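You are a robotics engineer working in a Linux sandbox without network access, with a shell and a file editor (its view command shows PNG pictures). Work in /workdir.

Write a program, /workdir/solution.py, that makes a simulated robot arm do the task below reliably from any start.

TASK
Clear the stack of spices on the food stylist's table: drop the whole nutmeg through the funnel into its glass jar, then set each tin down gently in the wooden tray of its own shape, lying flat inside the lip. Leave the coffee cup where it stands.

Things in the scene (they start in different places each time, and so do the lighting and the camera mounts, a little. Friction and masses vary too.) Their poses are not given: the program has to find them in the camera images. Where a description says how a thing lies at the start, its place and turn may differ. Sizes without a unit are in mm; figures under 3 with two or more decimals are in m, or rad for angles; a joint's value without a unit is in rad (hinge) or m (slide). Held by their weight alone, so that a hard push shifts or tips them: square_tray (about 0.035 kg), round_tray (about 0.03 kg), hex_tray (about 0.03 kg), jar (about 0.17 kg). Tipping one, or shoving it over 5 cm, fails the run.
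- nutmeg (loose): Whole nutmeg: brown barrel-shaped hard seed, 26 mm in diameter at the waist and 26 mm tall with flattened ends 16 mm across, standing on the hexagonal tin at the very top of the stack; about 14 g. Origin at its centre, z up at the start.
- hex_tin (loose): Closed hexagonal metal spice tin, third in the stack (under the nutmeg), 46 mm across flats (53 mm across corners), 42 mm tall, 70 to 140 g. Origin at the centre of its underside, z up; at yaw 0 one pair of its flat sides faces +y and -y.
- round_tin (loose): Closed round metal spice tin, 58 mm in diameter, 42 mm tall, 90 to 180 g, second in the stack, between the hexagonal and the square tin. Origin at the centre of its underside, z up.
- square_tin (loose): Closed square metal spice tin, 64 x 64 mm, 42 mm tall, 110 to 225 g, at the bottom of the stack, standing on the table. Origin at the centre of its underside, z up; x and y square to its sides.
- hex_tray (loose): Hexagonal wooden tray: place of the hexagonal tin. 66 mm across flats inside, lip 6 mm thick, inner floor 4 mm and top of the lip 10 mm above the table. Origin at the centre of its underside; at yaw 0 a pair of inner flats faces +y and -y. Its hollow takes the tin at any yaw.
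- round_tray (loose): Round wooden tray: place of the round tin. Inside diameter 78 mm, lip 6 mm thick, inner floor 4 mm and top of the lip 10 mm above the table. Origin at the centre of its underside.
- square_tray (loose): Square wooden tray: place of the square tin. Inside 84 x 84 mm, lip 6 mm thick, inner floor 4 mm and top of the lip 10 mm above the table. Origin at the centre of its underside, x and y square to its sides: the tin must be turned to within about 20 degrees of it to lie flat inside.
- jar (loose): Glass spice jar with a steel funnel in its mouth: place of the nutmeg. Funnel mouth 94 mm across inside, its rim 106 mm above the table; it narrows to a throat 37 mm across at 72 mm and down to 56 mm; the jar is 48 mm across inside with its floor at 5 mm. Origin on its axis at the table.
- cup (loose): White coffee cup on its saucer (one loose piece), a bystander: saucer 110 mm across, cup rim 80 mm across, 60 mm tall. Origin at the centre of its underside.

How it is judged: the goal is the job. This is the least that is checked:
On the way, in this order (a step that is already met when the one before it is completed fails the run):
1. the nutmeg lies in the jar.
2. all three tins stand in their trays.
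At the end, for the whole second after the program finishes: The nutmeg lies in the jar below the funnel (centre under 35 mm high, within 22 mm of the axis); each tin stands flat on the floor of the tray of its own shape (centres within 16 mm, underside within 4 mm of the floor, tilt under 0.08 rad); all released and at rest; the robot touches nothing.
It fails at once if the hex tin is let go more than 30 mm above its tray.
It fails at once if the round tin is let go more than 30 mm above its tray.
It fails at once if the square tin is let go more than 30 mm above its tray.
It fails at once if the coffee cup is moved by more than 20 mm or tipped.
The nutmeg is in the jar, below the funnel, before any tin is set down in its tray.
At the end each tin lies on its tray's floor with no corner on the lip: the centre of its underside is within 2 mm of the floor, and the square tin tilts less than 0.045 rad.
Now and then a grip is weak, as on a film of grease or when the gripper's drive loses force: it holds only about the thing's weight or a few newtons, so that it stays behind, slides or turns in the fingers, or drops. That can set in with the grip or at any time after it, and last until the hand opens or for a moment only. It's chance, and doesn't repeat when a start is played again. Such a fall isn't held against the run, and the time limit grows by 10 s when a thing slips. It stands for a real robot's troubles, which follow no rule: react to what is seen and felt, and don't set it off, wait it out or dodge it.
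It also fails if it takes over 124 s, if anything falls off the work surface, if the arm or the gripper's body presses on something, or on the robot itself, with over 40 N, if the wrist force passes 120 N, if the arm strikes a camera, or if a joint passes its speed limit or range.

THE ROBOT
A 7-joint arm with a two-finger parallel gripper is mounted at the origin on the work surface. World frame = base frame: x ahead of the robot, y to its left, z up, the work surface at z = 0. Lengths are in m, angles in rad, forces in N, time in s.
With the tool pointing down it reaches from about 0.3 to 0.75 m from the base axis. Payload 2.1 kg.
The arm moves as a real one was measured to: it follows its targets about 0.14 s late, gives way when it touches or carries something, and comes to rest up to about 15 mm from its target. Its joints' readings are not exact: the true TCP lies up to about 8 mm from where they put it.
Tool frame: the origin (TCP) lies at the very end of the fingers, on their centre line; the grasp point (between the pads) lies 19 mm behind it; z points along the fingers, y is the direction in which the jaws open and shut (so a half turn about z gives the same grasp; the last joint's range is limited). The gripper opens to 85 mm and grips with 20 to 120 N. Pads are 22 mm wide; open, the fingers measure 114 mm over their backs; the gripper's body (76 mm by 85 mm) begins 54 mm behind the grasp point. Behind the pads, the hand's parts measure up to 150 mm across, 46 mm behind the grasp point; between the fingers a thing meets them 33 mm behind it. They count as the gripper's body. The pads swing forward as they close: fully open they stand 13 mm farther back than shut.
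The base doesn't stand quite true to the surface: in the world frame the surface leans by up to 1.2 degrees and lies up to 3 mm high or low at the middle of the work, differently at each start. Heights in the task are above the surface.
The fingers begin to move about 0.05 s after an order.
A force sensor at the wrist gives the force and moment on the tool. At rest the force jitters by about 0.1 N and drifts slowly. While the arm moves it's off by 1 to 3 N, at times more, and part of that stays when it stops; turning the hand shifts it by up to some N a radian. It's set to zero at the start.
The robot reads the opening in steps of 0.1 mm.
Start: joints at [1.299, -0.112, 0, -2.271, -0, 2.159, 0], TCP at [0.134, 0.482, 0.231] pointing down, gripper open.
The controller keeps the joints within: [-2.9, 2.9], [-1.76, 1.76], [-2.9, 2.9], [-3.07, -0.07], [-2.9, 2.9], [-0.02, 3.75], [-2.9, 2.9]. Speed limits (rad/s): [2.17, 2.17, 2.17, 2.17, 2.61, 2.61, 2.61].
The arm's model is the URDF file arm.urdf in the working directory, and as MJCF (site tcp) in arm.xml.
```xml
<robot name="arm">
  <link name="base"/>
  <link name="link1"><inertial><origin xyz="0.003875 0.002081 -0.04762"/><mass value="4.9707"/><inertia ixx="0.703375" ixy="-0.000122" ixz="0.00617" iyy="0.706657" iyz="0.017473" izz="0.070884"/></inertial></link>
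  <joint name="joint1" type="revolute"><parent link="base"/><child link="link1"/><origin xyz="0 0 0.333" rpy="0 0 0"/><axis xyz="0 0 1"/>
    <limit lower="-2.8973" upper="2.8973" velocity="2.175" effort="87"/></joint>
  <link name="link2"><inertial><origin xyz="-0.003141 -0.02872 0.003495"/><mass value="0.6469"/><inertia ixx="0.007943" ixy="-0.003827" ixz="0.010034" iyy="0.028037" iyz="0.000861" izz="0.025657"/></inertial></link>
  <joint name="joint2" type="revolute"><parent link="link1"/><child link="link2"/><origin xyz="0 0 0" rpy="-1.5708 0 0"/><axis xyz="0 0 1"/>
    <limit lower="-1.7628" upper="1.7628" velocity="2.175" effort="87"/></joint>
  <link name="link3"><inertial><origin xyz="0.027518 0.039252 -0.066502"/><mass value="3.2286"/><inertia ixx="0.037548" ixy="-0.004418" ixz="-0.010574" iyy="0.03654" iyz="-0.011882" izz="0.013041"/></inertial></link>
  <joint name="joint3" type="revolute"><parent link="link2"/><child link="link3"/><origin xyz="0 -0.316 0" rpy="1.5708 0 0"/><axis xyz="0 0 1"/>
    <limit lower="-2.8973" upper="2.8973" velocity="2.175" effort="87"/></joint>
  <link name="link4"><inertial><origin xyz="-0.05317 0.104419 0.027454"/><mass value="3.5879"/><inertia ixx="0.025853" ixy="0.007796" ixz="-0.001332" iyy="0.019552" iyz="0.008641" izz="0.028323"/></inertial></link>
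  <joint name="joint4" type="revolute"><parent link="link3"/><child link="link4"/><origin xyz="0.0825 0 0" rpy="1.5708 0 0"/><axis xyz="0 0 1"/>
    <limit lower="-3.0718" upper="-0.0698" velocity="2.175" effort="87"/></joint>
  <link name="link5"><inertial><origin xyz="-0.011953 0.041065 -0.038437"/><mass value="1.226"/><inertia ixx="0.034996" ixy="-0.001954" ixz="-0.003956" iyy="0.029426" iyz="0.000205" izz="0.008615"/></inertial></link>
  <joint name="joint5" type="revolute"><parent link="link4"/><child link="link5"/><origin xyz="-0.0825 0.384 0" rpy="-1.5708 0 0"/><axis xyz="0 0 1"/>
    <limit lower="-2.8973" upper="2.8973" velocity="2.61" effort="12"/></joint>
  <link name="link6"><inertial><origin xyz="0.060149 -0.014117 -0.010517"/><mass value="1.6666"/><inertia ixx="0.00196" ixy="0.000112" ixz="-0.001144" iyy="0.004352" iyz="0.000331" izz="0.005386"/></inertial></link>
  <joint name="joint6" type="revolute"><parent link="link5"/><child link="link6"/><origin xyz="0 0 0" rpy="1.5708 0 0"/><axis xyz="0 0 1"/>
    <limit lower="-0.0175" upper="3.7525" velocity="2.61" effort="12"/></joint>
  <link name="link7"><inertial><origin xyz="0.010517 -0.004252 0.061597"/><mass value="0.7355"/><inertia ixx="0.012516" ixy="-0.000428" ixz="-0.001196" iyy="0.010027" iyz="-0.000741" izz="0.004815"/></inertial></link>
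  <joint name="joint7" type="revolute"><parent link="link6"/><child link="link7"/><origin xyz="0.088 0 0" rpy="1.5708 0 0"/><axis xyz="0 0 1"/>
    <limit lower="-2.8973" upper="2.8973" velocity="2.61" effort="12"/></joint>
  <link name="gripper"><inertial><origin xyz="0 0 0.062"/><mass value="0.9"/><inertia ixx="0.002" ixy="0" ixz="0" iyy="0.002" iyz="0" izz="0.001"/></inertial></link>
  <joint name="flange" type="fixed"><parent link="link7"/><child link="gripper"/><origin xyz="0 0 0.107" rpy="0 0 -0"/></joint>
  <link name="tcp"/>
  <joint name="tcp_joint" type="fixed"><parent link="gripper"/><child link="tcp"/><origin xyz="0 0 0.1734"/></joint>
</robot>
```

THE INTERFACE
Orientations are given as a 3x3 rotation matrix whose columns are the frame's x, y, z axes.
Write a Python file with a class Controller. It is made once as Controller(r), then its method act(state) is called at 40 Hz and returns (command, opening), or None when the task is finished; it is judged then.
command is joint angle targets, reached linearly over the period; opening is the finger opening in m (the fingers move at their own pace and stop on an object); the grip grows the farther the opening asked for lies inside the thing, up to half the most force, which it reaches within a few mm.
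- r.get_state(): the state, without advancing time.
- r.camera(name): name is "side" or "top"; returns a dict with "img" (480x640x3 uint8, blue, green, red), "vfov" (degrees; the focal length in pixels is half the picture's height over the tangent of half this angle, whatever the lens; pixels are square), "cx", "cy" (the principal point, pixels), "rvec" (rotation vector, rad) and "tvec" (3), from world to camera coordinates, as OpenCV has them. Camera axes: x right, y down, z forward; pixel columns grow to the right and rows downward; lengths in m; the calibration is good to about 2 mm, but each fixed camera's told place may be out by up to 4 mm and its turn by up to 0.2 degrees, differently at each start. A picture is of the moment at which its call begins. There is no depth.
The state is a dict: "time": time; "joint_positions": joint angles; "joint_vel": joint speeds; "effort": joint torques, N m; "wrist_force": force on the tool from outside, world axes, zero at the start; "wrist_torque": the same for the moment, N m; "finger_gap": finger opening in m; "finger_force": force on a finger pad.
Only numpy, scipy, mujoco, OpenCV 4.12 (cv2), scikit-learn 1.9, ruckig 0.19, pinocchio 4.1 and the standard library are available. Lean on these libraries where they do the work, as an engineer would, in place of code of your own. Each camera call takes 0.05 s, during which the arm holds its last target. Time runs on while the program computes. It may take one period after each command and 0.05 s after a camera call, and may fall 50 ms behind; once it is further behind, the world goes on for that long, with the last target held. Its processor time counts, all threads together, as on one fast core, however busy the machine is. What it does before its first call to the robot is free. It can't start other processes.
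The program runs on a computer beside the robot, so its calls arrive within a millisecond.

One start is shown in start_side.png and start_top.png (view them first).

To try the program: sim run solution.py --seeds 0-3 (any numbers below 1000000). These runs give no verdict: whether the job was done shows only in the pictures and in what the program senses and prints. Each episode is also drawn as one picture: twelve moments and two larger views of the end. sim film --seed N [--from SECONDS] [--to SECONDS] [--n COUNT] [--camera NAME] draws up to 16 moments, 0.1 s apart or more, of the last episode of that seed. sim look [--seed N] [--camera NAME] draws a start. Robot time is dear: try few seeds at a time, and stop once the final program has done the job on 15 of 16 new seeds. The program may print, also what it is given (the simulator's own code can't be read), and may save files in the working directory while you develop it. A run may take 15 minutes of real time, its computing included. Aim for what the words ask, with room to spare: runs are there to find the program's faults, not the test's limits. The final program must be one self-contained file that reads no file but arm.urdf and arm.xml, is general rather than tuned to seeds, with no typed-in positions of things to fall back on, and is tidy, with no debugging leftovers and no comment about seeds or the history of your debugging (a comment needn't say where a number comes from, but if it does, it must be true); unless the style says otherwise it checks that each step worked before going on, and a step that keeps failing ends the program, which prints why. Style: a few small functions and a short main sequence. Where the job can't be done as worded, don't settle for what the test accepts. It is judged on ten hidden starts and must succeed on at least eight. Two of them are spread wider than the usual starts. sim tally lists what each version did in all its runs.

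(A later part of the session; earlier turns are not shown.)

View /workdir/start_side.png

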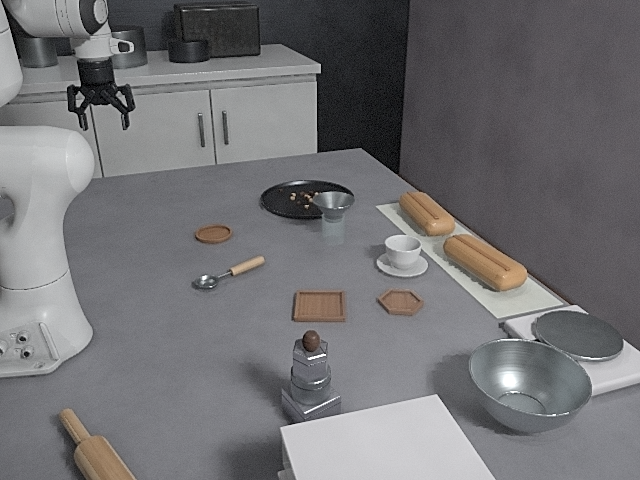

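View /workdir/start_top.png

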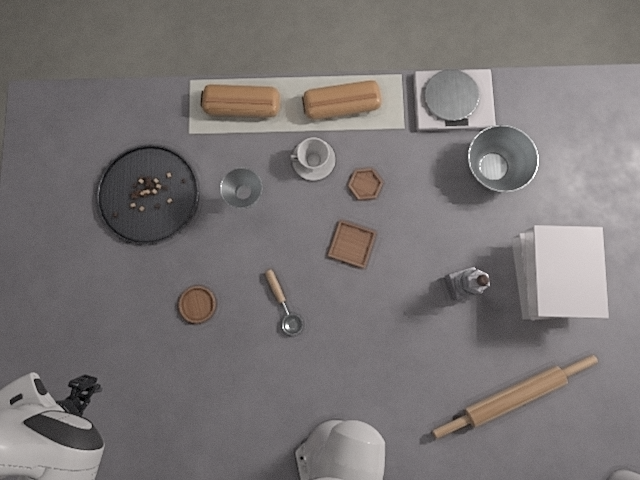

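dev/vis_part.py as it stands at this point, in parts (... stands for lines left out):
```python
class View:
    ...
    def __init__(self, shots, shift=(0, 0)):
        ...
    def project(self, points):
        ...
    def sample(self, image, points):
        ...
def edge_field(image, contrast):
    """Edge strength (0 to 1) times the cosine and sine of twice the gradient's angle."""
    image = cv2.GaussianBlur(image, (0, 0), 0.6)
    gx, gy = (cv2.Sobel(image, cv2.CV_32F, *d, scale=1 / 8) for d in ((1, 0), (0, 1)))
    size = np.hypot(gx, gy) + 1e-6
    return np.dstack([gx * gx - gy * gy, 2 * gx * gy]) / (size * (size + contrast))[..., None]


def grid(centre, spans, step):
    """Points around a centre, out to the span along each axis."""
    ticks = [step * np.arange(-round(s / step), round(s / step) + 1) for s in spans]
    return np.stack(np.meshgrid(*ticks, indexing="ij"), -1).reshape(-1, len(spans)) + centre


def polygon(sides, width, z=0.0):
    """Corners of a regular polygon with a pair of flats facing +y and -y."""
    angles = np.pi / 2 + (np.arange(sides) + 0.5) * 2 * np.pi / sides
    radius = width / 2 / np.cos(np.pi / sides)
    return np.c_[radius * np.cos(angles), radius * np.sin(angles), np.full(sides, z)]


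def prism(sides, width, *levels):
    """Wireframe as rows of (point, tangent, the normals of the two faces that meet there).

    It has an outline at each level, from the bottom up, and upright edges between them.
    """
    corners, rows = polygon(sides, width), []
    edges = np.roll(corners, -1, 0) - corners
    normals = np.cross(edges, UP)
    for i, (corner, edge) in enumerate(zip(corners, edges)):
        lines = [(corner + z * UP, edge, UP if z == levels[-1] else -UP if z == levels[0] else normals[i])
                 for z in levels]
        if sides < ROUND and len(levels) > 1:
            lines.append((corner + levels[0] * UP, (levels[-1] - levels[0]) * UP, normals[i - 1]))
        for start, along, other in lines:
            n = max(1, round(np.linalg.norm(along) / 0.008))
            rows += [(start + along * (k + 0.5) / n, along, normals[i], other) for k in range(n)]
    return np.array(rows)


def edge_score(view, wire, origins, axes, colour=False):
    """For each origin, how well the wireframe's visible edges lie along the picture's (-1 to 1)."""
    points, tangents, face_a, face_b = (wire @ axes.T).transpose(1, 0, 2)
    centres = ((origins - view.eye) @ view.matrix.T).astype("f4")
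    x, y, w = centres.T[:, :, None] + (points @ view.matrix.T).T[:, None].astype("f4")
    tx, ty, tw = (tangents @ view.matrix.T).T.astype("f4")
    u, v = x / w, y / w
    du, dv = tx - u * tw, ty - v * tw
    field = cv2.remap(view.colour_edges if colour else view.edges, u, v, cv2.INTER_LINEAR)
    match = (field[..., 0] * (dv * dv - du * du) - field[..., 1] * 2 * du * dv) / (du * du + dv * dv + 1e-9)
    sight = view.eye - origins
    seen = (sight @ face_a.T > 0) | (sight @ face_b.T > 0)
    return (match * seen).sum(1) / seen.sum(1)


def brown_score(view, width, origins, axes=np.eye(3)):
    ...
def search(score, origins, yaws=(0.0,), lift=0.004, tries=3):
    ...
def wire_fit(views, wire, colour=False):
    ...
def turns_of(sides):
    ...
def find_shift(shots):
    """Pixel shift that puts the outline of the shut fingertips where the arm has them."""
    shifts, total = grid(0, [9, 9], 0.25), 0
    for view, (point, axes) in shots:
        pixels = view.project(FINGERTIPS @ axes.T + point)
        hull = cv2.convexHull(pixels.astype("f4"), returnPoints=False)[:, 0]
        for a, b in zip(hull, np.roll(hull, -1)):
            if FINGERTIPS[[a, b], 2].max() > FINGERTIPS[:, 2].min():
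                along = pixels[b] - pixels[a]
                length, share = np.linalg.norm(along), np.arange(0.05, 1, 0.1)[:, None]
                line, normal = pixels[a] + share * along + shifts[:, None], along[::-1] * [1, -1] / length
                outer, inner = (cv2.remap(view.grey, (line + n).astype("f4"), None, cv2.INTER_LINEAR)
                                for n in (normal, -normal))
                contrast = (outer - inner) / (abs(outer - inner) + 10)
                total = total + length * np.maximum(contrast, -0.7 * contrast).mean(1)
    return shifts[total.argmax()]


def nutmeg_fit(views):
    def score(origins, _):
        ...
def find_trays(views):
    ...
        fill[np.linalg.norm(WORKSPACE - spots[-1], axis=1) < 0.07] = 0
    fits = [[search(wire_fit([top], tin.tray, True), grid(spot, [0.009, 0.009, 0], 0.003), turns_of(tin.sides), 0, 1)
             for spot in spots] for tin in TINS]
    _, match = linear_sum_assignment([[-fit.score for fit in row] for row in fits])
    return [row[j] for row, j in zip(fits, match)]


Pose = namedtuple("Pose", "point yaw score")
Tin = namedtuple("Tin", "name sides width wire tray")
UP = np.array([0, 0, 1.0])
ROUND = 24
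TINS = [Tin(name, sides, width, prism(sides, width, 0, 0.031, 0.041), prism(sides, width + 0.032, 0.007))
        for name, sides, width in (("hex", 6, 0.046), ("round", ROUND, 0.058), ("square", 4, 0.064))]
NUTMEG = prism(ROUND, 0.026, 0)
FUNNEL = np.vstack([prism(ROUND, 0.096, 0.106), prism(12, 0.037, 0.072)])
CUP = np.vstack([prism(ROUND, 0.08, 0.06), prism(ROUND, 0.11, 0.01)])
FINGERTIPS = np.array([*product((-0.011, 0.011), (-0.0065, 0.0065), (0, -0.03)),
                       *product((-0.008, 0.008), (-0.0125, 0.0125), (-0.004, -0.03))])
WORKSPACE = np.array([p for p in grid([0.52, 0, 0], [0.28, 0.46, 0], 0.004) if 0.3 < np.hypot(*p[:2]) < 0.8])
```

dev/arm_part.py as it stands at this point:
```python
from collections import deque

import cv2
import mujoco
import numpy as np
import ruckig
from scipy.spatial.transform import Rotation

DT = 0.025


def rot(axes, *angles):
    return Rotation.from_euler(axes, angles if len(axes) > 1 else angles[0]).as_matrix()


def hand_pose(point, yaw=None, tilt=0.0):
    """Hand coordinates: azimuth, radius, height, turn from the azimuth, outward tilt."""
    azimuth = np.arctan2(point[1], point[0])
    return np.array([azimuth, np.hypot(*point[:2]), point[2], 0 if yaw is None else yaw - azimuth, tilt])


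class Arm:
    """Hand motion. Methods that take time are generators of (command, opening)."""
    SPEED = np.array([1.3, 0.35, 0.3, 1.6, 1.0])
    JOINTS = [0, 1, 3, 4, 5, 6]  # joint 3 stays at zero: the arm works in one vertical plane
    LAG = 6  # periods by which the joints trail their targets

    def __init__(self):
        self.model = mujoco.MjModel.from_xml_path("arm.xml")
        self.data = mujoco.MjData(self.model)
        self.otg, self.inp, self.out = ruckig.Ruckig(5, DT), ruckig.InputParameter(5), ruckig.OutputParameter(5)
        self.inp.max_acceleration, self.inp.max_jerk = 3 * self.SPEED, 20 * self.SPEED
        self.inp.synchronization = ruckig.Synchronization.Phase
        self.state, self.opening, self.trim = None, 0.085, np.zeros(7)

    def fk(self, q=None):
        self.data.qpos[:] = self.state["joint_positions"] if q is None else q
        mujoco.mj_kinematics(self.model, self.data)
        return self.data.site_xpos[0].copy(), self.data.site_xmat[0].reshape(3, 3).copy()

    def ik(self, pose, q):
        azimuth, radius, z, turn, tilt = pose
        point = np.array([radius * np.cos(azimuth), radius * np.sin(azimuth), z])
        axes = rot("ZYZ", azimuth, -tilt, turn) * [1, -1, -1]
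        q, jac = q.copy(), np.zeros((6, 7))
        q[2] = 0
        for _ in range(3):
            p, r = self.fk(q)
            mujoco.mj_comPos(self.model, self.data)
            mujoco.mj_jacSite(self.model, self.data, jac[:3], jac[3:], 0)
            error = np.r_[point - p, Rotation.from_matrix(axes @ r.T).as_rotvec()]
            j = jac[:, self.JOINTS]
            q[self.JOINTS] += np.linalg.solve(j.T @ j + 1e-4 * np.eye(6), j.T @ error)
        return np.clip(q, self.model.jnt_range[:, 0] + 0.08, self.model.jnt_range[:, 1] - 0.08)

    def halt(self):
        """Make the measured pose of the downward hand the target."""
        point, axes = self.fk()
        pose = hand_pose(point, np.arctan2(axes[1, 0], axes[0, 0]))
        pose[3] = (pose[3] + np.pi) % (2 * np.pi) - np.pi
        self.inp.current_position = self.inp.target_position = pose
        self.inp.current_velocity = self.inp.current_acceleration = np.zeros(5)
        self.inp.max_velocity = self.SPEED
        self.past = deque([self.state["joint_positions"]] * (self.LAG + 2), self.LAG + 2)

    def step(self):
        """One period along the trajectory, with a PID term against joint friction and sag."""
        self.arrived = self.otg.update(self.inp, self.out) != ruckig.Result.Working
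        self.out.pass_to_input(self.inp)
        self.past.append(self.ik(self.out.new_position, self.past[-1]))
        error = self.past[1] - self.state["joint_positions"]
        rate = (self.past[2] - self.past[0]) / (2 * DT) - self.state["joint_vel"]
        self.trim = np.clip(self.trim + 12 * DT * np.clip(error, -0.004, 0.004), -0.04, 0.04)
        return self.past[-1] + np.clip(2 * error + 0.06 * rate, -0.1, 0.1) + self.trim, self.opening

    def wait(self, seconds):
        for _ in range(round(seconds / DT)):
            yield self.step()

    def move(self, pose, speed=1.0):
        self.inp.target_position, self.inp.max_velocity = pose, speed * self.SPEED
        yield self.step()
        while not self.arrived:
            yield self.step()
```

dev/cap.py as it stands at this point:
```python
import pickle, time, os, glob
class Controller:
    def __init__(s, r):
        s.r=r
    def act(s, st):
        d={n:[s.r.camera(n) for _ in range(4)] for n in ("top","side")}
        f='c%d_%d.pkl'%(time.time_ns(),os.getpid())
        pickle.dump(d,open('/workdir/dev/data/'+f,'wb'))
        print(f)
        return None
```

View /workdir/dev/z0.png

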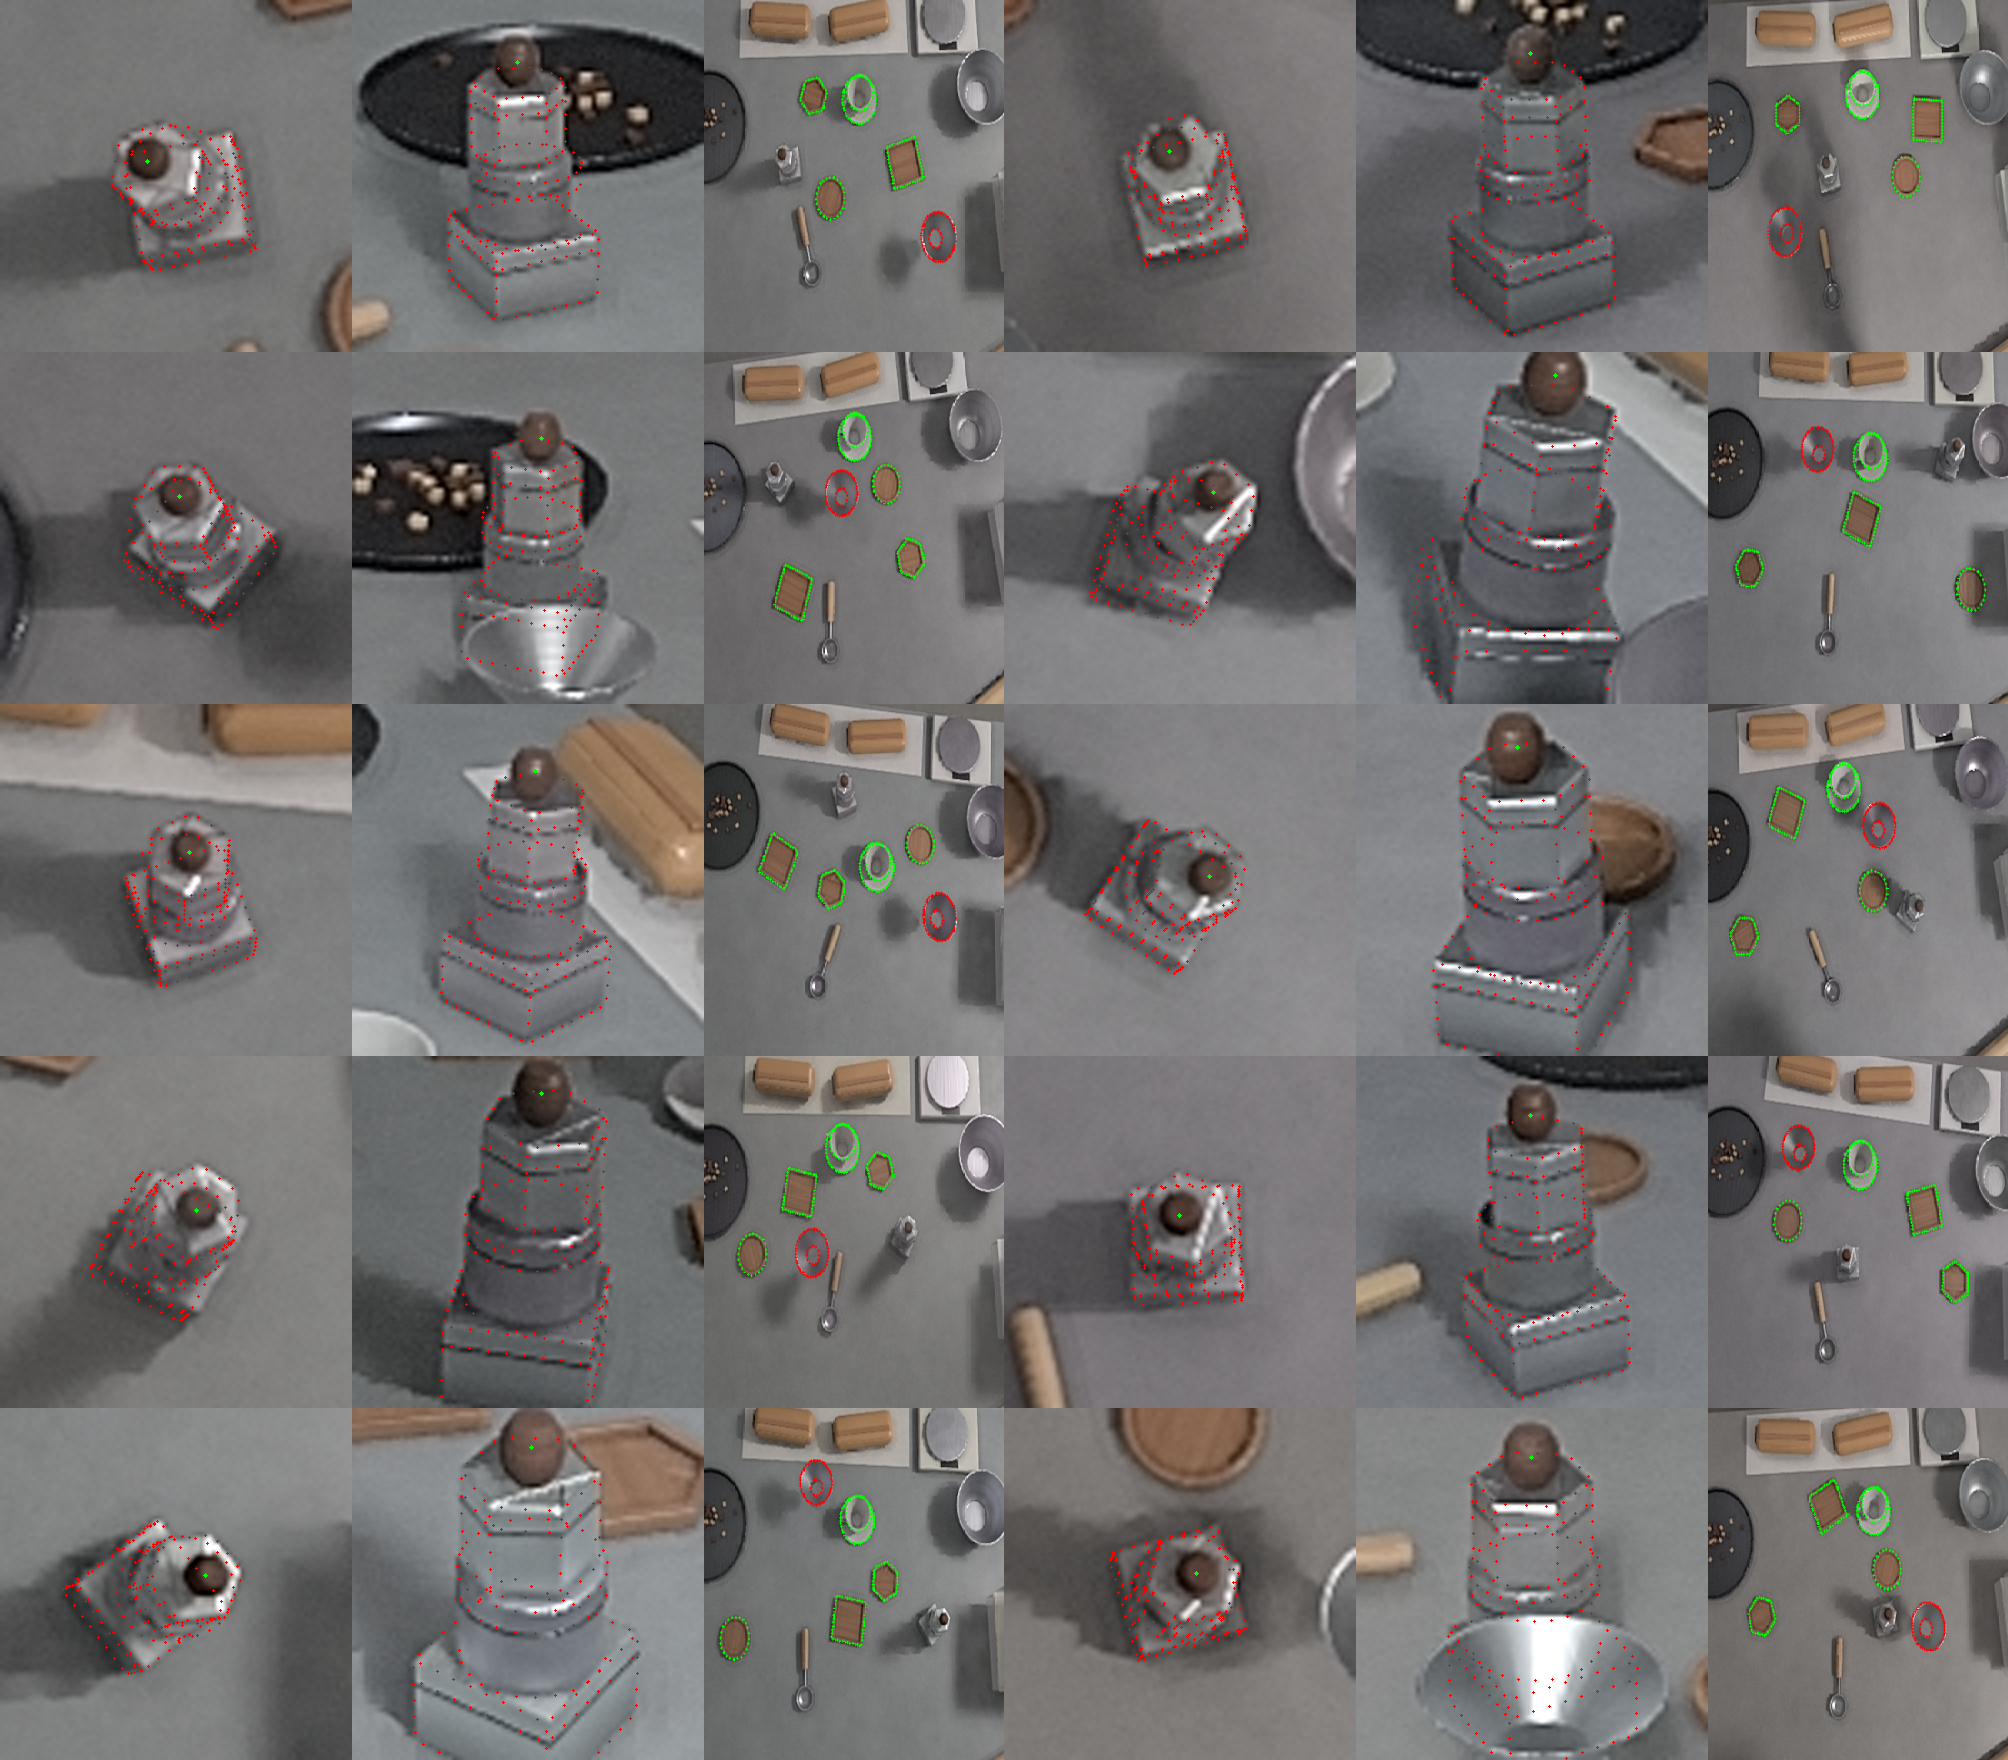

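```bash
cd /workdir; cat > solution.py <<'E'
"""Drop the nutmeg into its jar, then set each tin of the stack in its tray.

Things are found by fitting wireframes to the edges in both cameras' pictures, after the cameras
have been aligned on the fingertips. After every transfer the arm withdraws and looks at the
result; whatever slipped or lies badly is found again and fetched again.
"""
from collections import deque, namedtuple
from itertools import product

import cv2
import mujoco
import numpy as np
import ruckig
from scipy.optimize import least_squares, linear_sum_assignment
from scipy.spatial.transform import Rotation

DT = 0.025
CAMERAS = ("top", "side")
ATTEMPTS = 4
OPEN = 0.085
TIN_HEIGHT, NUTMEG_WIDTH, TRAY_FLOOR, TRAY_PLAY, FUNNEL_RIM = 0.042, 0.026, 0.004, 0.01, 0.106
TRAVEL = 0.185  # height of the empty fingertips on their way: above the whole stack
CARRY = 0.15  # height of the fingertips with a load: above the funnel
ROUND = 24  # sides of the polygon that stands for a circle
UP = np.array([0, 0, 1.0])

Pose = namedtuple("Pose", "point yaw score")
Tin = namedtuple("Tin", "name sides width wire tray")


class Failure(Exception):
    """A step that cannot be completed."""


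# ---------------------------------------------------------------- geometry

def rot(axes, *angles):
    return Rotation.from_euler(axes, angles if len(axes) > 1 else angles[0]).as_matrix()


def apart(a, b):
    """Horizontal distance."""
    return np.linalg.norm((a - b)[..., :2], axis=-1)


def grid(centre, spans, step):
    """Points around a centre, out to the span along each axis."""
    ticks = [step * np.arange(-round(s / step), round(s / step) + 1) for s in spans]
    return np.stack(np.meshgrid(*ticks, indexing="ij"), -1).reshape(-1, len(spans)) + centre


def polygon(sides, width):
    """Corners of a regular polygon with a pair of flats facing +y and -y."""
    angles = np.pi / 2 + (np.arange(sides) + 0.5) * 2 * np.pi / sides
    return np.c_[np.cos(angles), np.sin(angles), 0 * angles] * width / 2 / np.cos(np.pi / sides)


def prism(sides, width, *levels):
    """Wireframe as rows of (point, tangent, the normals of the two faces that meet there).

    It has an outline at each level, from the bottom up, and upright edges between them.
    """
    corners, rows = polygon(sides, width), []
    edges = np.roll(corners, -1, 0) - corners
    normals = np.cross(edges, UP)
    for i, (corner, edge) in enumerate(zip(corners, edges)):
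        lines = [(corner + z * UP, edge, UP if z == levels[-1] else -UP if z == levels[0] else normals[i])
                 for z in levels]
        if sides < ROUND and len(levels) > 1:
            lines.append((corner + levels[0] * UP, (levels[-1] - levels[0]) * UP, normals[i - 1]))
        for start, along, other in lines:
            n = max(1, round(np.linalg.norm(along) / 0.008))
            rows += [(start + along * (k + 0.5) / n, along, normals[i], other) for k in range(n)]
    return np.array(rows)


TINS = [Tin(name, sides, width, prism(sides, width, 0, 0.031, 0.041), prism(sides, width + 0.032, 0.007))
        for name, sides, width in (("hex", 6, 0.046), ("round", ROUND, 0.058), ("square", 4, 0.064))]
NUTMEG = prism(ROUND, NUTMEG_WIDTH, 0)
FUNNEL = np.vstack([prism(ROUND, 0.096, FUNNEL_RIM), prism(12, 0.037, 0.072)])
CUP = np.vstack([prism(ROUND, 0.08, 0.06), prism(ROUND, 0.11, 0.01)])
FINGERTIPS = np.array([*product((-0.011, 0.011), (-0.0065, 0.0065), (0, -0.03)),
                       *product((-0.008, 0.008), (-0.0125, 0.0125), (-0.004, -0.03))])
REACH = np.array([p for p in grid([0.5, 0, 0], [0.3, 0.5, 0], 0.004) if 0.3 < np.hypot(*p[:2]) < 0.8])


# ---------------------------------------------------------------- vision

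class View:
    """A camera's picture, reduced to oriented edges and brownness."""

    def __init__(self, shots, shift=(0, 0)):
        shot = shots[0]
        image = np.mean([s["img"] for s in shots], 0, dtype="f4")
        focal = image.shape[0] / 2 / np.tan(np.radians(shot["vfov"] / 2))
        lens = np.array([[focal, 0, shot["cx"] + shift[0]], [0, focal, shot["cy"] + shift[1]], [0, 0, 1]])
        turn = cv2.Rodrigues(shot["rvec"])[0]
        self.matrix, self.eye = lens @ turn, -turn.T @ shot["tvec"]
        self.image = image * (120 / np.median(self.sample(image, REACH[None, ::20])[0], 0))
        blue, self.grey, red = cv2.split(self.image)
        self.brown = np.clip(((red - blue) / (red + blue + 30) - 0.04) / 0.12, 0, 1)
        self.edges, self.colour_edges = edge_field(self.grey, 4.0), edge_field(red - blue, 6.0)

    def project(self, points):
        h = (points - self.eye) @ self.matrix.T
        return h[..., :2] / h[..., 2:]

    def sample(self, image, points):
        """The image's values at a two-dimensional array of world points."""
        return cv2.remap(image, self.project(points).astype("f4"), None, cv2.INTER_LINEAR)


def edge_field(image, contrast):
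    """Edge strength (0 to 1) times the cosine and sine of twice the gradient's angle."""
    image = cv2.GaussianBlur(image, (0, 0), 0.6)
    gx, gy = (cv2.Sobel(image, cv2.CV_32F, *d, scale=1 / 8) for d in ((1, 0), (0, 1)))
    size = np.hypot(gx, gy) + 1e-6
    return np.dstack([gx * gx - gy * gy, 2 * gx * gy]) / (size * (size + contrast))[..., None]


def edge_score(view, wire, origins, axes, colour=False):
    """For each origin, how well the wireframe's visible edges lie along the picture's (-1 to 1)."""
    points, tangents, face_a, face_b = (wire @ axes.T).transpose(1, 0, 2)
    centres = ((origins - view.eye) @ view.matrix.T).astype("f4")
    x, y, w = centres.T[:, :, None] + (points @ view.matrix.T).T[:, None].astype("f4")
    tx, ty, tw = (tangents @ view.matrix.T).T.astype("f4")
    u, v = x / w, y / w
    du, dv = tx - u * tw, ty - v * tw
    field = cv2.remap(view.colour_edges if colour else view.edges, u, v, cv2.INTER_LINEAR)
    match = (field[..., 0] * (dv * dv - du * du) - field[..., 1] * 2 * du * dv) / (du * du + dv * dv + 1e-9)
    sight = view.eye - origins
    seen = (sight @ face_a.T > 0) | (sight @ face_b.T > 0)
    return (match * seen).sum(1) / seen.sum(1)


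def disc_score(view, image, width, origins, axes=np.eye(3)):
    """For each origin, by how much the image within a disc exceeds the image around it."""
    inner, outer = np.vstack([polygon(10, 0.75 * width), polygon(4, 0.25 * width)]), polygon(16, 1.35 * width)
    return np.subtract(*(view.sample(image, origins[:, None] + p @ axes.T).mean(1) for p in (inner, outer)))


def wire_fit(views, wire, colour=False):
    return lambda origins, yaw: np.mean([edge_score(v, wire, origins, rot("z", yaw), colour) for v in views], 0)


def nutmeg_fit(views):
    def score(view, origins):
        facing = Rotation.align_vectors([view.matrix[2]], [-UP])[0].as_matrix()
        return (disc_score(view, view.brown, NUTMEG_WIDTH, origins, facing)
                + edge_score(view, NUTMEG, origins, facing) / 2)
    return lambda origins, _: np.mean([score(view, origins) for view in views], 0)


def search(score, origins, sides=ROUND, lift=0.0, tries=3):
    """Best pose for score(origins, yaw): the best few are refined, by about `lift` in height."""
    turn = 0.0 if sides == ROUND else np.pi / 18
    yaws = np.arange(36 // sides) * turn
    coarse, found = np.array([score(origins, yaw) for yaw in yaws]), []
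    for _ in range(tries):
        i, j = np.unravel_index(coarse.argmax(), coarse.shape)
        point, yaw = origins[j], yaws[i]
        coarse[max(i - 1, 0):i + 2, apart(origins, point) < 0.008] = -1
        for spans, step in (([0.004, 0.004, lift], 0.002), ([0.0014, 0.0014, min(lift, 0.0014)], 0.0007)):
            near, turns = grid(point, spans, step), np.unique(yaw + turn * step / 0.004 * np.array([-1, 0, 1]))
            fine = np.array([score(near, t) for t in turns])
            i, j = np.unravel_index(fine.argmax(), fine.shape)
            point, yaw = near[j], turns[i]
        found.append(Pose(point, yaw, fine.max()))
    return max(found, key=lambda pose: pose.score)


def require(pose, least, name):
    if pose.score < least:
        raise Failure(f"cannot find the {name}")
    return pose


def find_shift(shots):
    """Pixel shift that puts the outline of the shut fingertips where the arm has them."""
    shifts, total = grid(0, [9, 9], 0.25), 0
    for view, (point, axes) in shots:
        pixels = view.project(FINGERTIPS @ axes.T + point)
        hull = cv2.convexHull(pixels.astype("f4"), returnPoints=False)[:, 0]
        for a, b in zip(hull, np.roll(hull, -1)):
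            if FINGERTIPS[[a, b], 2].max() > FINGERTIPS[:, 2].min():
                along = pixels[b] - pixels[a]
                length, share = np.linalg.norm(along), np.arange(0.05, 1, 0.1)[:, None]
                line, normal = pixels[a] + share * along + shifts[:, None], along[::-1] * [1, -1] / length
                outer, inner = (cv2.remap(view.grey, (line + n).astype("f4"), None, cv2.INTER_LINEAR)
                                for n in (normal, -normal))
                contrast = (outer - inner) / (abs(outer - inner) + 10)
                total = total + length * np.maximum(contrast, -0.7 * contrast).mean(1)
    return shifts[total.argmax()]


def find_trays(views):
    """Match the brown patches of a tray's size to the three trays' outlines."""
    top, spots = views[0], []
    fill = disc_score(top, top.brown, 0.088, REACH)
    while len(spots) < 3 or (fill.max() > 0.55 and len(spots) < 6):
        spots.append(REACH[fill.argmax()])
        fill[apart(REACH, spots[-1]) < 0.07] = -1
    fits = [[search(wire_fit([top], tin.tray, True), grid(spot, [0.012, 0.012, 0], 0.003), tin.sides, tries=1)
             for spot in spots] for tin in TINS]
    _, match = linear_sum_assignment([[-fit.score for fit in row] for row in fits])
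    return [search(wire_fit(views, tin.tray, True), require(row[j], 0.3, f"{tin.name} tray").point[None],
                   tin.sides, 0.012, 1) for tin, row, j in zip(TINS, fits, match)]


class Scene:
    """Where things are, kept up to date from the latest pair of views."""

    def __init__(self, views):
        self.first = self.views = views
        self.trays = [tray.point for tray in find_trays(views)]
        self.jar = require(search(wire_fit(views, FUNNEL), REACH, lift=0.012, tries=6), 0.25, "jar").point
        self.cup = require(search(wire_fit(views, CUP), REACH, lift=0.012), 0.25, "cup").point
        height = 3 * TIN_HEIGHT + NUTMEG_WIDTH / 2
        self.nutmeg = require(search(nutmeg_fit(views), REACH + height * UP, lift=0.012), 0.4, "nutmeg").point
        feet = np.array([*self.trays, self.jar, self.cup, self.nutmeg - height * UP])
        self.plane = least_squares(
            lambda c: np.r_[(feet[:, :2] @ c[:2] + c[2] - feet[:, 2]) / 0.0015, c[:2] / 0.01],
            np.zeros(3), loss="soft_l1").x
        self.tins = [self.above(self.nutmeg, level * TIN_HEIGHT) for level in (2, 1, 0)]

    def above(self, points, height=0.0):
        """The points moved to this height above the table."""
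        return points + (points[..., :2] @ self.plane[:2] + self.plane[2] + height - points[..., 2])[..., None] * UP

    def changed(self, height, width):
        """Places at this height where the top view differs from the start over a patch this wide."""
        top, places = self.views[0], self.above(REACH, height)
        change = (abs(cv2.blur(top.image - self.first[0].image, (2, 2))).max(2) > 10).astype("f4")
        return places[top.sample(change, places[:, None] + polygon(12, 0.7 * width)).mean(1) > 0.35]

    def find_tray(self, index):
        tin, near = TINS[index], self.above(grid(self.trays[index], [0.03, 0.03, 0], 0.003))
        tray = search(wire_fit(self.views[:1], tin.tray, True), near, tin.sides)
        self.trays[index] = require(tray, 0.2, f"{tin.name} tray").point
        return tray

    def find_tin(self, index):
        """Look for a tin where it last stood and wherever something new has appeared."""
        tin, places = TINS[index], self.above(self.changed(TIN_HEIGHT, TINS[index].width), 0.002)
        for other in self.tins[:index] + self.tins[index + 1:]:
            places = places[apart(places, other) > 0.045]
        places = np.vstack([grid(self.tins[index], [0.018, 0.018, 0], 0.003), places])
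        pose = search(wire_fit(self.views, tin.wire), places, tin.sides, 0.002, 5)
        self.tins[index] = require(pose, 0.22, f"{tin.name} tin standing upright").point
        return pose

    def find_nutmeg(self):
        """The nutmeg's centre if it is seen outside the jar, else None."""
        places = self.changed(NUTMEG_WIDTH / 2, NUTMEG_WIDTH)
        places = np.vstack([grid(self.nutmeg, [0.02, 0.02, 0], 0.004), places[apart(places, self.jar) > 0.035]])
        pose = search(nutmeg_fit(self.views), places, lift=0.006)
        print("nutmeg outside", pose)
        return pose.point if pose.score > 0.45 else None

    def nutmeg_in_jar(self):
        """Whether either camera sees something newly brown on the jar's floor."""
        floor = self.above(grid(self.jar, [0.012, 0.012, 0], 0.004), 0.018)[:, None] + grid(0, [0.005] * 3, 0.005)
        seen = [now.sample(now.brown - first.brown, floor).mean(1).max() for now, first in zip(self.views, self.first)]
        print("in jar", seen)
        return max(seen) > 0.25

    def clearest_yaw(self, point, yaw, sides):
        """Of the hand's yaws that suit a polygon, the one that keeps the fingers farthest from other things."""
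        top, around = self.views[0], self.above(grid(point, [0.12, 0.12, 0], 0.004), 0.06)
        busy = top.sample(np.linalg.norm(top.edges, axis=2) * (cv2.blur(top.brown, (5, 5)) < 0.1), around[None])[0]
        own = np.linalg.norm(top.project(around) - top.project(self.above(point, 0.02)), axis=1) < 22
        tall = [self.jar + polygon(100, 0.1), self.cup + polygon(100, 0.1)]
        tall += [tin + polygon(60, 0.07) for tin in self.tins if apart(tin, point) > 0.04]
        things = np.vstack([around[(busy > 0.6) & ~own], *tall]) - point
        azimuth = np.arctan2(point[1], point[0])
        turns = (yaw - azimuth + np.arange(sides // 2) * 2 * np.pi / sides + np.pi / 2) % np.pi - np.pi / 2

        def cost(turn):
            x, y, _ = (things @ rot("z", azimuth + turn)).T
            return np.exp((0.03 - np.hypot(x, np.maximum(abs(y) - 0.055, 0))) / 0.01).sum() + 0.3 * abs(turn)
        return azimuth + min(turns, key=cost)


def clearance(tin, pose, tray):
    """Least distance from the tin's outline to the inside of the tray's lip."""
    corners = polygon(tin.sides, tin.width) @ rot("z", pose.yaw).T + pose.point - tray.point
    normals = polygon(tin.sides, 2 * np.cos(np.pi / tin.sides)) @ rot("z", tray.yaw + np.pi / tin.sides).T
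    return tin.width / 2 + TRAY_PLAY - (corners @ normals.T).max()


# ---------------------------------------------------------------- motion

def hand_pose(point, yaw):
    """Hand coordinates (azimuth, radius, height, turn from the azimuth, outward tilt), pointing down."""
    azimuth = np.arctan2(point[1], point[0])
    return np.array([azimuth, np.hypot(*point[:2]), point[2], (yaw - azimuth + np.pi) % (2 * np.pi) - np.pi, 0])


def pad_retreat(gap):
    """How far the pads stand back from their shut place at this opening."""
    return 0.013 * (gap / OPEN) ** 2.5


class Arm:
    """The hand's motion. Methods that take time are generators of (command, opening)."""

    SPEED = np.array([1.1, 0.35, 0.3, 1.6, 1.0])
    JOINTS = [0, 1, 3, 4, 5, 6]  # joint 3 stays at zero, so the arm works in one vertical plane
    LAG = 6  # periods by which the joints trail their targets
    TCP_ERROR = np.array([-0.006, -0.0015, -0.004])  # outward, leftward, up: mean seen by the cameras

    def __init__(self):
        self.model = mujoco.MjModel.from_xml_path("arm.xml")
        self.data = mujoco.MjData(self.model)
        self.otg, self.inp, self.out = ruckig.Ruckig(5, DT), ruckig.InputParameter(5), ruckig.OutputParameter(5)
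        self.inp.max_velocity, self.inp.max_acceleration, self.inp.max_jerk = np.outer([1, 3, 20], self.SPEED)
        self.inp.synchronization = ruckig.Synchronization.Phase
        self.state, self.past, self.arrived = None, None, True
        self.opening, self.trim = OPEN, np.zeros(7)

    def tcp(self, q=None):
        """Position and axes of the fingertips, by default for the measured joints."""
        self.data.qpos[:] = self.state["joint_positions"] if q is None else q
        mujoco.mj_kinematics(self.model, self.data)
        point = self.data.site_xpos[0] + rot("z", self.data.qpos[0]) @ self.TCP_ERROR
        return point, self.data.site_xmat[0].reshape(3, 3).copy()

    def solve(self, pose, q):
        """Joints for the hand coordinates, starting from nearby ones."""
        azimuth, radius, z, turn, tilt = pose
        goal = np.array([radius * np.cos(azimuth), radius * np.sin(azimuth), z])
        goal_axes = rot("ZYZ", azimuth, -tilt, turn) * [1, -1, -1]
        q, jac = q * [1, 1, 0, 1, 1, 1, 1], np.zeros((6, 7))
        for _ in range(3):
            point, axes = self.tcp(q)
            mujoco.mj_comPos(self.model, self.data)
            mujoco.mj_jacSite(self.model, self.data, jac[:3], jac[3:], 0)
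            error, j = np.r_[goal - point, Rotation.from_matrix(goal_axes @ axes.T).as_rotvec()], jac[:, self.JOINTS]
            q[self.JOINTS] += np.linalg.solve(j.T @ j + 1e-4 * np.eye(6), j.T @ error)
        return np.clip(q, self.model.jnt_range[:, 0] + 0.08, self.model.jnt_range[:, 1] - 0.08)

    def restart(self, pose):
        """Begin the trajectory anew, at rest in this pose."""
        self.inp.current_position = self.inp.target_position = pose
        self.inp.current_velocity = self.inp.current_acceleration = np.zeros(5)
        self.otg.reset()
        self.past = deque([self.solve(pose, self.state["joint_positions"])] * (self.LAG + 2), self.LAG + 2)

    def step(self):
        """One period along the trajectory, with a PID term against joint friction and sag."""
        self.arrived = self.otg.update(self.inp, self.out) != ruckig.Result.Working
        self.out.pass_to_input(self.inp)
        self.past.append(self.solve(self.out.new_position, self.past[-1]))
        error = self.past[1] - self.state["joint_positions"]
        rate = (self.past[2] - self.past[0]) / (2 * DT) - self.state["joint_vel"]
        self.trim = np.clip(self.trim + 12 * DT * np.clip(error, -0.004, 0.004), -0.04, 0.04)
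        return self.past[-1] + np.clip(2 * error + 0.06 * rate, -0.1, 0.1) + self.trim, self.opening

    def wait(self, seconds):
        for _ in range(round(seconds / DT)):
            yield self.step()

    def move(self, pose, speed=1.0, stop=lambda: False):
        """Go to the hand coordinates; returns False if `stop` ended the move first."""
        self.inp.target_position, self.inp.max_velocity = pose, speed * self.SPEED
        self.arrived = False
        while not self.arrived:
            if stop():
                self.restart(self.at_height(self.tcp()[0][2]))
                return False
            yield self.step()
        return True

    def at_height(self, z):
        pose = np.array(self.inp.current_position)
        pose[2] = z
        return pose

    def lower(self, z, speed, force, stop=lambda: False):
        """Go straight down; returns False if the hand meets this much force first, or on `stop`."""
        rest = self.state["wrist_force"][2]
        return (yield from self.move(self.at_height(z), speed / self.SPEED[2],
                                     lambda: self.state["wrist_force"][2] - rest > force or stop()))

    def fingers(self, opening):
        """Order an opening and wait for the fingers to stop."""
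        self.opening, gaps = opening, deque(maxlen=8)
        for _ in range(round(2 / DT)):
            gaps.append(self.state["finger_gap"])
            if len(gaps) == gaps.maxlen and np.ptp(gaps) < 0.0003:
                break
            yield self.step()

    def holds(self, width):
        return self.state["finger_gap"] > width - 0.007


# ---------------------------------------------------------------- the task

class Controller:
    def __init__(self, robot):
        self.robot, self.arm = robot, Arm()
        self.home = self.shifts = self.scene = None
        self.steps = self.main()

    def act(self, state):
        self.arm.state = state
        try:
            return next(self.steps, None)
        except Failure as failure:
            print("Stopped:", failure)
            return None

    def main(self):
        yield from self.survey()
        yield from self.clear_nutmeg()
        for index in range(len(TINS)):
            yield from self.clear_tin(index)
        print("Done: the nutmeg is in the jar and the tins are in their trays.")

    def photograph(self, count):
        return [[self.robot.camera(name) for _ in range(count)] for name in CAMERAS]

    def survey(self):
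        """Photograph the table, align the cameras on the fingertips and find everything."""
        arm, (point, axes) = self.arm, self.arm.tcp()
        self.home = hand_pose(point, np.arctan2(axes[1, 0], axes[0, 0]))
        arm.restart(self.home)
        pictures, shown = self.photograph(3), []
        arm.opening = 0.0
        for azimuth in (0.25, -0.05, -0.35):
            yield from arm.move(np.array([azimuth, 0.57, 0.21, 0, 0.85]))
            yield from arm.wait(0.35)
            tips = arm.tcp()
            shown.append([(View(shots), tips) for shots in self.photograph(1)])
        self.shifts = [find_shift(shots) for shots in zip(*shown)]
        self.scene = Scene(list(map(View, pictures, self.shifts)))

    def look(self):
        """Withdraw from the cameras' sight and take new pictures."""
        yield from self.arm.move(self.arm.at_height(TRAVEL))
        yield from self.arm.move(self.home)
        yield from self.arm.wait(0.2)
        self.scene.views = list(map(View, self.photograph(2), self.shifts))

    def pick(self, base, yaw, width, hold):
        """Grip a thing with the fingertips `hold` above its base and lift it; True if it came along."""
        arm = self.arm
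        arm.opening = min(width + 0.03, OPEN)
        yield from arm.move(hand_pose(self.scene.above(base, TRAVEL), yaw))
        yield from arm.move(arm.at_height(min(base[2] + 0.065, arm.inp.current_position[2])))
        yield from arm.wait(0.3)
        if not (yield from arm.lower(base[2] + hold - pad_retreat(width), 0.1, 8)):
            print("The fingers met something on the way down.")
            return False
        yield from arm.wait(0.3)
        yield from arm.fingers(width - 0.014)
        yield from arm.move(arm.at_height(self.scene.above(base, CARRY)[2]), 0.7)
        return arm.holds(width)

    def carry(self, target, yaw, width):
        """Bring the load over the target; True if it is still held."""
        yield from self.arm.move(hand_pose(self.scene.above(target, CARRY), yaw), 0.7)
        yield from self.arm.wait(0.2)
        return self.arm.holds(width)

    def set_down(self, floor, width, hold):
        """Lower a tin until it is felt to stand, and only then let go."""
        arm, z = self.arm, floor[2] + hold - pad_retreat(width)
        lost = lambda: not arm.holds(width)
        yield from arm.lower(z + 0.03, 0.15, 8, lost)
        yield from arm.wait(0.3)
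        yield from arm.lower(z - 0.012, 0.03, 4, lost)
        print("down", round((arm.tcp()[0][2] - z) * 1e3, 1))
        yield from arm.wait(0.15)
        yield from arm.fingers(min(width + 0.022, OPEN))

    def clear_nutmeg(self):
        arm, scene = self.arm, self.scene
        for _ in range(ATTEMPTS):
            yaw, released = scene.clearest_yaw(scene.nutmeg, 0, ROUND), False
            if ((yield from self.pick(scene.nutmeg - NUTMEG_WIDTH / 2 * UP, yaw, NUTMEG_WIDTH, 0.005))
                    and (yield from self.carry(scene.jar, np.arctan2(scene.jar[1], scene.jar[0]), NUTMEG_WIDTH))):
                yield from arm.lower(scene.above(scene.jar, FUNNEL_RIM)[2], 0.1, 6)
                yield from arm.wait(0.2)
                released = arm.holds(NUTMEG_WIDTH)
                yield from arm.fingers(NUTMEG_WIDTH + 0.014)
            yield from self.look()
            outside = scene.find_nutmeg()
            if scene.nutmeg_in_jar() or (released and outside is None):
                return
            if outside is None:
                raise Failure("the nutmeg is lost")
            print("The nutmeg is not in the jar: fetching it again.")
            scene.nutmeg = outside
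        raise Failure("the nutmeg would not go into the jar")

    def clear_tin(self, index):
        scene, tin, hold = self.scene, TINS[index], 0.013
        for attempt in range(ATTEMPTS + 1):
            pose, tray = scene.find_tin(index), scene.find_tray(index)
            print(tin.name, pose, tray, clearance(tin, pose, tray))
            if clearance(tin, pose, tray) > 0.002:
                return
            if attempt == ATTEMPTS:
                raise Failure(f"the {tin.name} tin would not go into its tray")
            if attempt:
                print(f"The {tin.name} tin is not in its tray: fetching it again.")
            grasp, place = (scene.clearest_yaw(p.point, p.yaw, tin.sides) for p in (pose, tray))
            if ((yield from self.pick(pose.point, grasp, tin.width, hold))
                    and (yield from self.carry(tray.point, place, tin.width))):
                yield from self.set_down(scene.above(tray.point, TRAY_FLOOR), tin.width, hold)
            yield from self.look()
E
cat > dev/wrap.py <<'E'


import pickle as _pk, time as _tm
_Base = Controller
class Controller(_Base):
    def __init__(s, r):
        super().__init__(r); s.log=[]; s.pics=[]
        np.set_printoptions(precision=4,suppress=True,legacy='1.25')
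    def photograph(s, n):
        p=super().photograph(n); s.pics.append((s.arm.state['time'],p)); return p
    def act(s, st):
        try: out=super().act(st)
        except Exception:
            import traceback; print(traceback.format_exc()); out=None
        f=s.steps; names=[]
        while f is not None and f.gi_frame is not None: names.append(f.gi_code.co_name); f=f.gi_yieldfrom
        s.log.append((st,s.arm.tcp()[0],s.arm.tcp(s.arm.past[1])[0],s.arm.opening,names))
        if out is None:
            f='c%d_0.pkl'%_tm.time_ns(); print(f)
            _pk.dump(dict(log=s.log,pics=s.pics,shifts=s.shifts),open('/workdir/dev/data/'+f,'wb'))
        return out
E
cat > dev/go.sh <<'E'
cd /workdir; cat solution.py dev/wrap.py > dev/logged.py; sim run dev/logged.py --seeds $1 > dev/cap.log; sed 's#/k%s#/r%s#' dev/ren.py | python; grep -v 'c1[0-9]*_0.pkl' dev/cap.log
E
bash dev/go.sh 0-3
```

```text
seed 0: ran (59.16 s, 1.68 s of it while the program computed)
  peaks (forces smoothed over 0.04 s; joint_speed as a share of its limit): {'wrist_N': 11.52, 'joint_speed': 0.69}
  printed:
    nutmeg outside Pose(point=array([0.5267, 0.188 , 0.137 ]), yaw=0.0, score=0.11128096282482147)
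    in jar [0.92896336, 0.17479575]
    hex Pose(point=array([0.5314, 0.192 , 0.0894]), yaw=0.842121364087264, score=0.4994205747331891) Pose(point=array([0.6953, 0.1153, 0.0025]), yaw=0.7286749627076325, score=0.5695041020711263) -0.15771599024199717
    down 3.3
    hex Pose(point=array([0.698 , 0.1133, 0.0079]), yaw=0.7548549014875475, score=0.45111366680690224) Pose(point=array([0.697 , 0.1146, 0.0025]), yaw=0.6981317007977318, score=0.41539038552178276) 0.007645519479740785
    round Pose(point=array([0.5357, 0.1893, 0.046 ]), yaw=0.0, score=0.4829082091649374) Pose(point=array([0.4653, 0.063 , 0.0008]), yaw=0.0, score=0.6089067459106445) -0.13457900849797466
    down 1.7
    round Pose(point=array([0.4687, 0.0613, 0.0055]), yaw=0.0, score=0.5968514680862427) Pose(point=array([0.4666, 0.063 , 0.0009]), yaw=0.0, score=0.5175424416859945) 0.007312994231491177
    square Pose(point=array([0.5333, 0.1893, 0.0054]), yaw=0.1439896632895322, score=0.5347825545298902) Pose(point=array([ 0.5354, -0.175 , -0.0017]), yaw=0.23125612588924865, score=0.578697919845581) -0.34775059878493947
    down 3.6
    square Pose(point=array([ 0.536 , -0.1767,  0.003 ]), yaw=0.23125612588924865, score=0.5586414578594738) Pose(point=array([ 0.5367, -0.1757, -0.0017]), yaw=0.23125612588924865, score=0.4821792443593343) 0.009089434128155188
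    Done: the nutmeg is in the jar and the tins are in their trays.
seed 1: ran (54.41 s, 1.68 s of it while the program computed)
  peaks (forces smoothed over 0.04 s; joint_speed as a share of its limit): {'wrist_N': 9.54, 'joint_speed': 0.7}
  printed:
    nutmeg outside Pose(point=array([0.5107, 0.0893, 0.1437]), yaw=0.0, score=0.11900776624679565)
    in jar [0.48660362, 0.0]
    hex Pose(point=array([0.5203, 0.0857, 0.0834]), yaw=0.6108652381980153, score=0.3750673191887992) Pose(point=array([ 0.6691,  0.2207, -0.0053]), yaw=-0.056723200689815706, score=0.5191011428833008) -0.18692182907050534
    down 3.3
    hex Pose(point=array([ 0.6713,  0.2173, -0.0007]), yaw=0.030543261909900764, score=0.42821013927459717) Pose(point=array([ 0.6711,  0.22  , -0.0054]), yaw=0.990474350506782, score=0.38246753480699325) 0.006245856985551686
    round Pose(point=array([0.5196, 0.0866, 0.0374]), yaw=0.0, score=0.49901159604390466) Pose(point=array([ 0.5101, -0.1618, -0.002 ]), yaw=0.0, score=0.6125144958496094) -0.23840000000000003
    down -2.6
    round Pose(point=array([ 0.5087, -0.164 ,  0.002 ]), yaw=0.0, score=0.600281258424123) Pose(point=array([ 0.5114, -0.1628, -0.002 ]), yaw=0.0, score=0.5122353633244833) 0.007061731409782009
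    square Pose(point=array([ 0.5146,  0.087 , -0.0019]), yaw=0.2050761871093337, score=0.5740991423401651) Pose(point=array([ 0.637 , -0.243 , -0.0041]), yaw=1.48352986419518, score=0.553484837214152) -0.31594095158400753
    down 0.9
    square Pose(point=array([ 0.6374, -0.2453, -0.0001]), yaw=1.452986602285279, score=0.5487537142596667) Pose(point=array([ 0.6347, -0.2433, -0.0042]), yaw=-0.11780972450961724, score=0.4189053376515706) 0.007083640371306127
    Done: the nutmeg is in the jar and the tins are in their trays.
seed 2: ran (54.9 s, 1.77 s of it while the program computed)
  peaks (forces smoothed over 0.04 s; joint_speed as a share of its limit): {'wrist_N': 11.81, 'joint_speed': 0.69}
  printed:
    nutmeg outside Pose(point=array([0.6087, 0.1993, 0.1316]), yaw=0.0, score=0.12317956487337749)
    in jar [0.65069515, 0.03976755]
    hex Pose(point=array([0.6253, 0.2173, 0.0858]), yaw=0.4363323129985824, score=0.4639721768242972) Pose(point=array([ 0.4234, -0.1853, -0.005 ]), yaw=0.11780972450961724, score=0.5875912772284614) -0.395660228658114
    down -0.3
    hex Pose(point=array([ 0.424 , -0.186 , -0.0016]), yaw=0.056723200689815706, score=0.4778417519160679) Pose(point=array([ 0.4234, -0.186 , -0.005 ]), yaw=0.1439896632895322, score=0.5107268757290311) 0.008372890206820676
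    round Pose(point=array([0.626 , 0.217 , 0.0431]), yaw=0.0, score=0.45880786577860516) Pose(point=array([ 0.5966, -0.129 , -0.0036]), yaw=0.0, score=0.6326133807500204) -0.336
    down -0.8
    round Pose(point=array([ 0.5987, -0.1293,  0.0012]), yaw=0.0, score=0.5181984305381775) Pose(point=array([ 0.5989, -0.1303, -0.0035]), yaw=0.0, score=0.4873797496159871) 0.008982310364690469
    square Pose(point=array([0.6267, 0.2173, 0.0038]), yaw=0.7548549014875475, score=0.4338532701323304) Pose(point=array([ 0.3897,  0.1957, -0.0025]), yaw=1.134464013796314, score=0.5650604565938314) -0.20524613476630327
    down 3.6
    square Pose(point=array([0.3927, 0.1973, 0.0029]), yaw=1.1911872144861297, score=0.5942379432388499) Pose(point=array([ 0.3907,  0.1964, -0.0025]), yaw=1.134464013796314, score=0.4850469430287679) 0.006576383808322393
    Done: the nutmeg is in the jar and the tins are in their trays.
seed 3: ran (8.63 s, 1.33 s of it while the program computed)
  peaks (forces smoothed over 0.04 s; joint_speed as a share of its limit): {'wrist_N': 3.53, 'joint_speed': 0.79}
  printed:
    Traceback (most recent call last):
      File "/workdir/dev/logged.py", line 525, in act
        try: out=super().act(st)
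                 ~~~~~~~~~~~^^^^
      File "/workdir/dev/logged.py", line 409, in act
        return next(self.steps, None)
      File "/workdir/dev/logged.py", line 416, in main
        yield from self.clear_nutmeg()
      File "/workdir/dev/logged.py", line 482, in clear_nutmeg
        if ((yield from self.pick(scene.nutmeg - NUTMEG_WIDTH / 2 * UP, yaw, NUTMEG_WIDTH, 0.005))
             ^^^^^^^^^^^^^^^^^^^^^^^^^^^^^^^^^^^^^^^^^^^^^^^^^^^^^^^^^^^^^^^^^^^^^^^^^^^^^^^^^^^^
      File "/workdir/dev/logged.py", line 451, in pick
        yield from arm.move(arm.at_height(min(base[2] + 0.065, arm.inp.current_position[2])))
      File "/workdir/dev/logged.py", line 371, in move
        yield self.step()
              ~~~~~~~~~^^
      File "/workdir/dev/logged.py", line 351, in step
        self.arrived = self.otg.update(self.inp, self.out) != ruckig.Result.Working
                       ~~~~~~~~~~~~~~~^^^^^^^^^^^^^^^^^^^^
    ruckig.RuckigError: 
    [ruckig] error in step 2 in dof: 3 for t sync: 0.000000 input: 
    inp.synchronization = Synchronization.Phase
    inp.current_position = [-0.3965649537594878, 0.6938472454366307, 0.1851193464866182, -1.174231373035408, 1.786765180256111e-16]
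    inp.current_velocity = [0, 0, -3.469446951953614e-18, 2.220446049250313e-16, 0]
    inp.current_acceleration = [0, 0, 0, 0, 0]
    inp.target_position = [-0.3965649537594878, 0.6938472454366307, 0.1851193464866182, -1.174231373035408, 1.786765180256111e-16]
    inp.target_velocity = [0, 0, 0, 0, 0]
    inp.target_acceleration = [0, 0, 0, 0, 0]
    inp.max_velocity = [1.1, 0.35, 0.3, 1.6, 1]
    inp.max_acceleration = [3.3, 1.05, 0.8999999999999999, 4.800000000000001, 3]
    inp.max_jerk = [22, 7, 6, 32, 20]
    inp.max_position = [inf, inf, inf, inf, inf]
    inp.min_position = [-inf, -inf, -inf, -inf, -inf]
    
    
seed 0 drawn, picture: /workdir/pics/film_56_0.png
seed 1 drawn, picture: /workdir/pics/film_56_1.png
seed 2 drawn, picture: /workdir/pics/film_56_2.png
seed 3 drawn, picture: /workdir/pics/film_56_3.png
4 run
```

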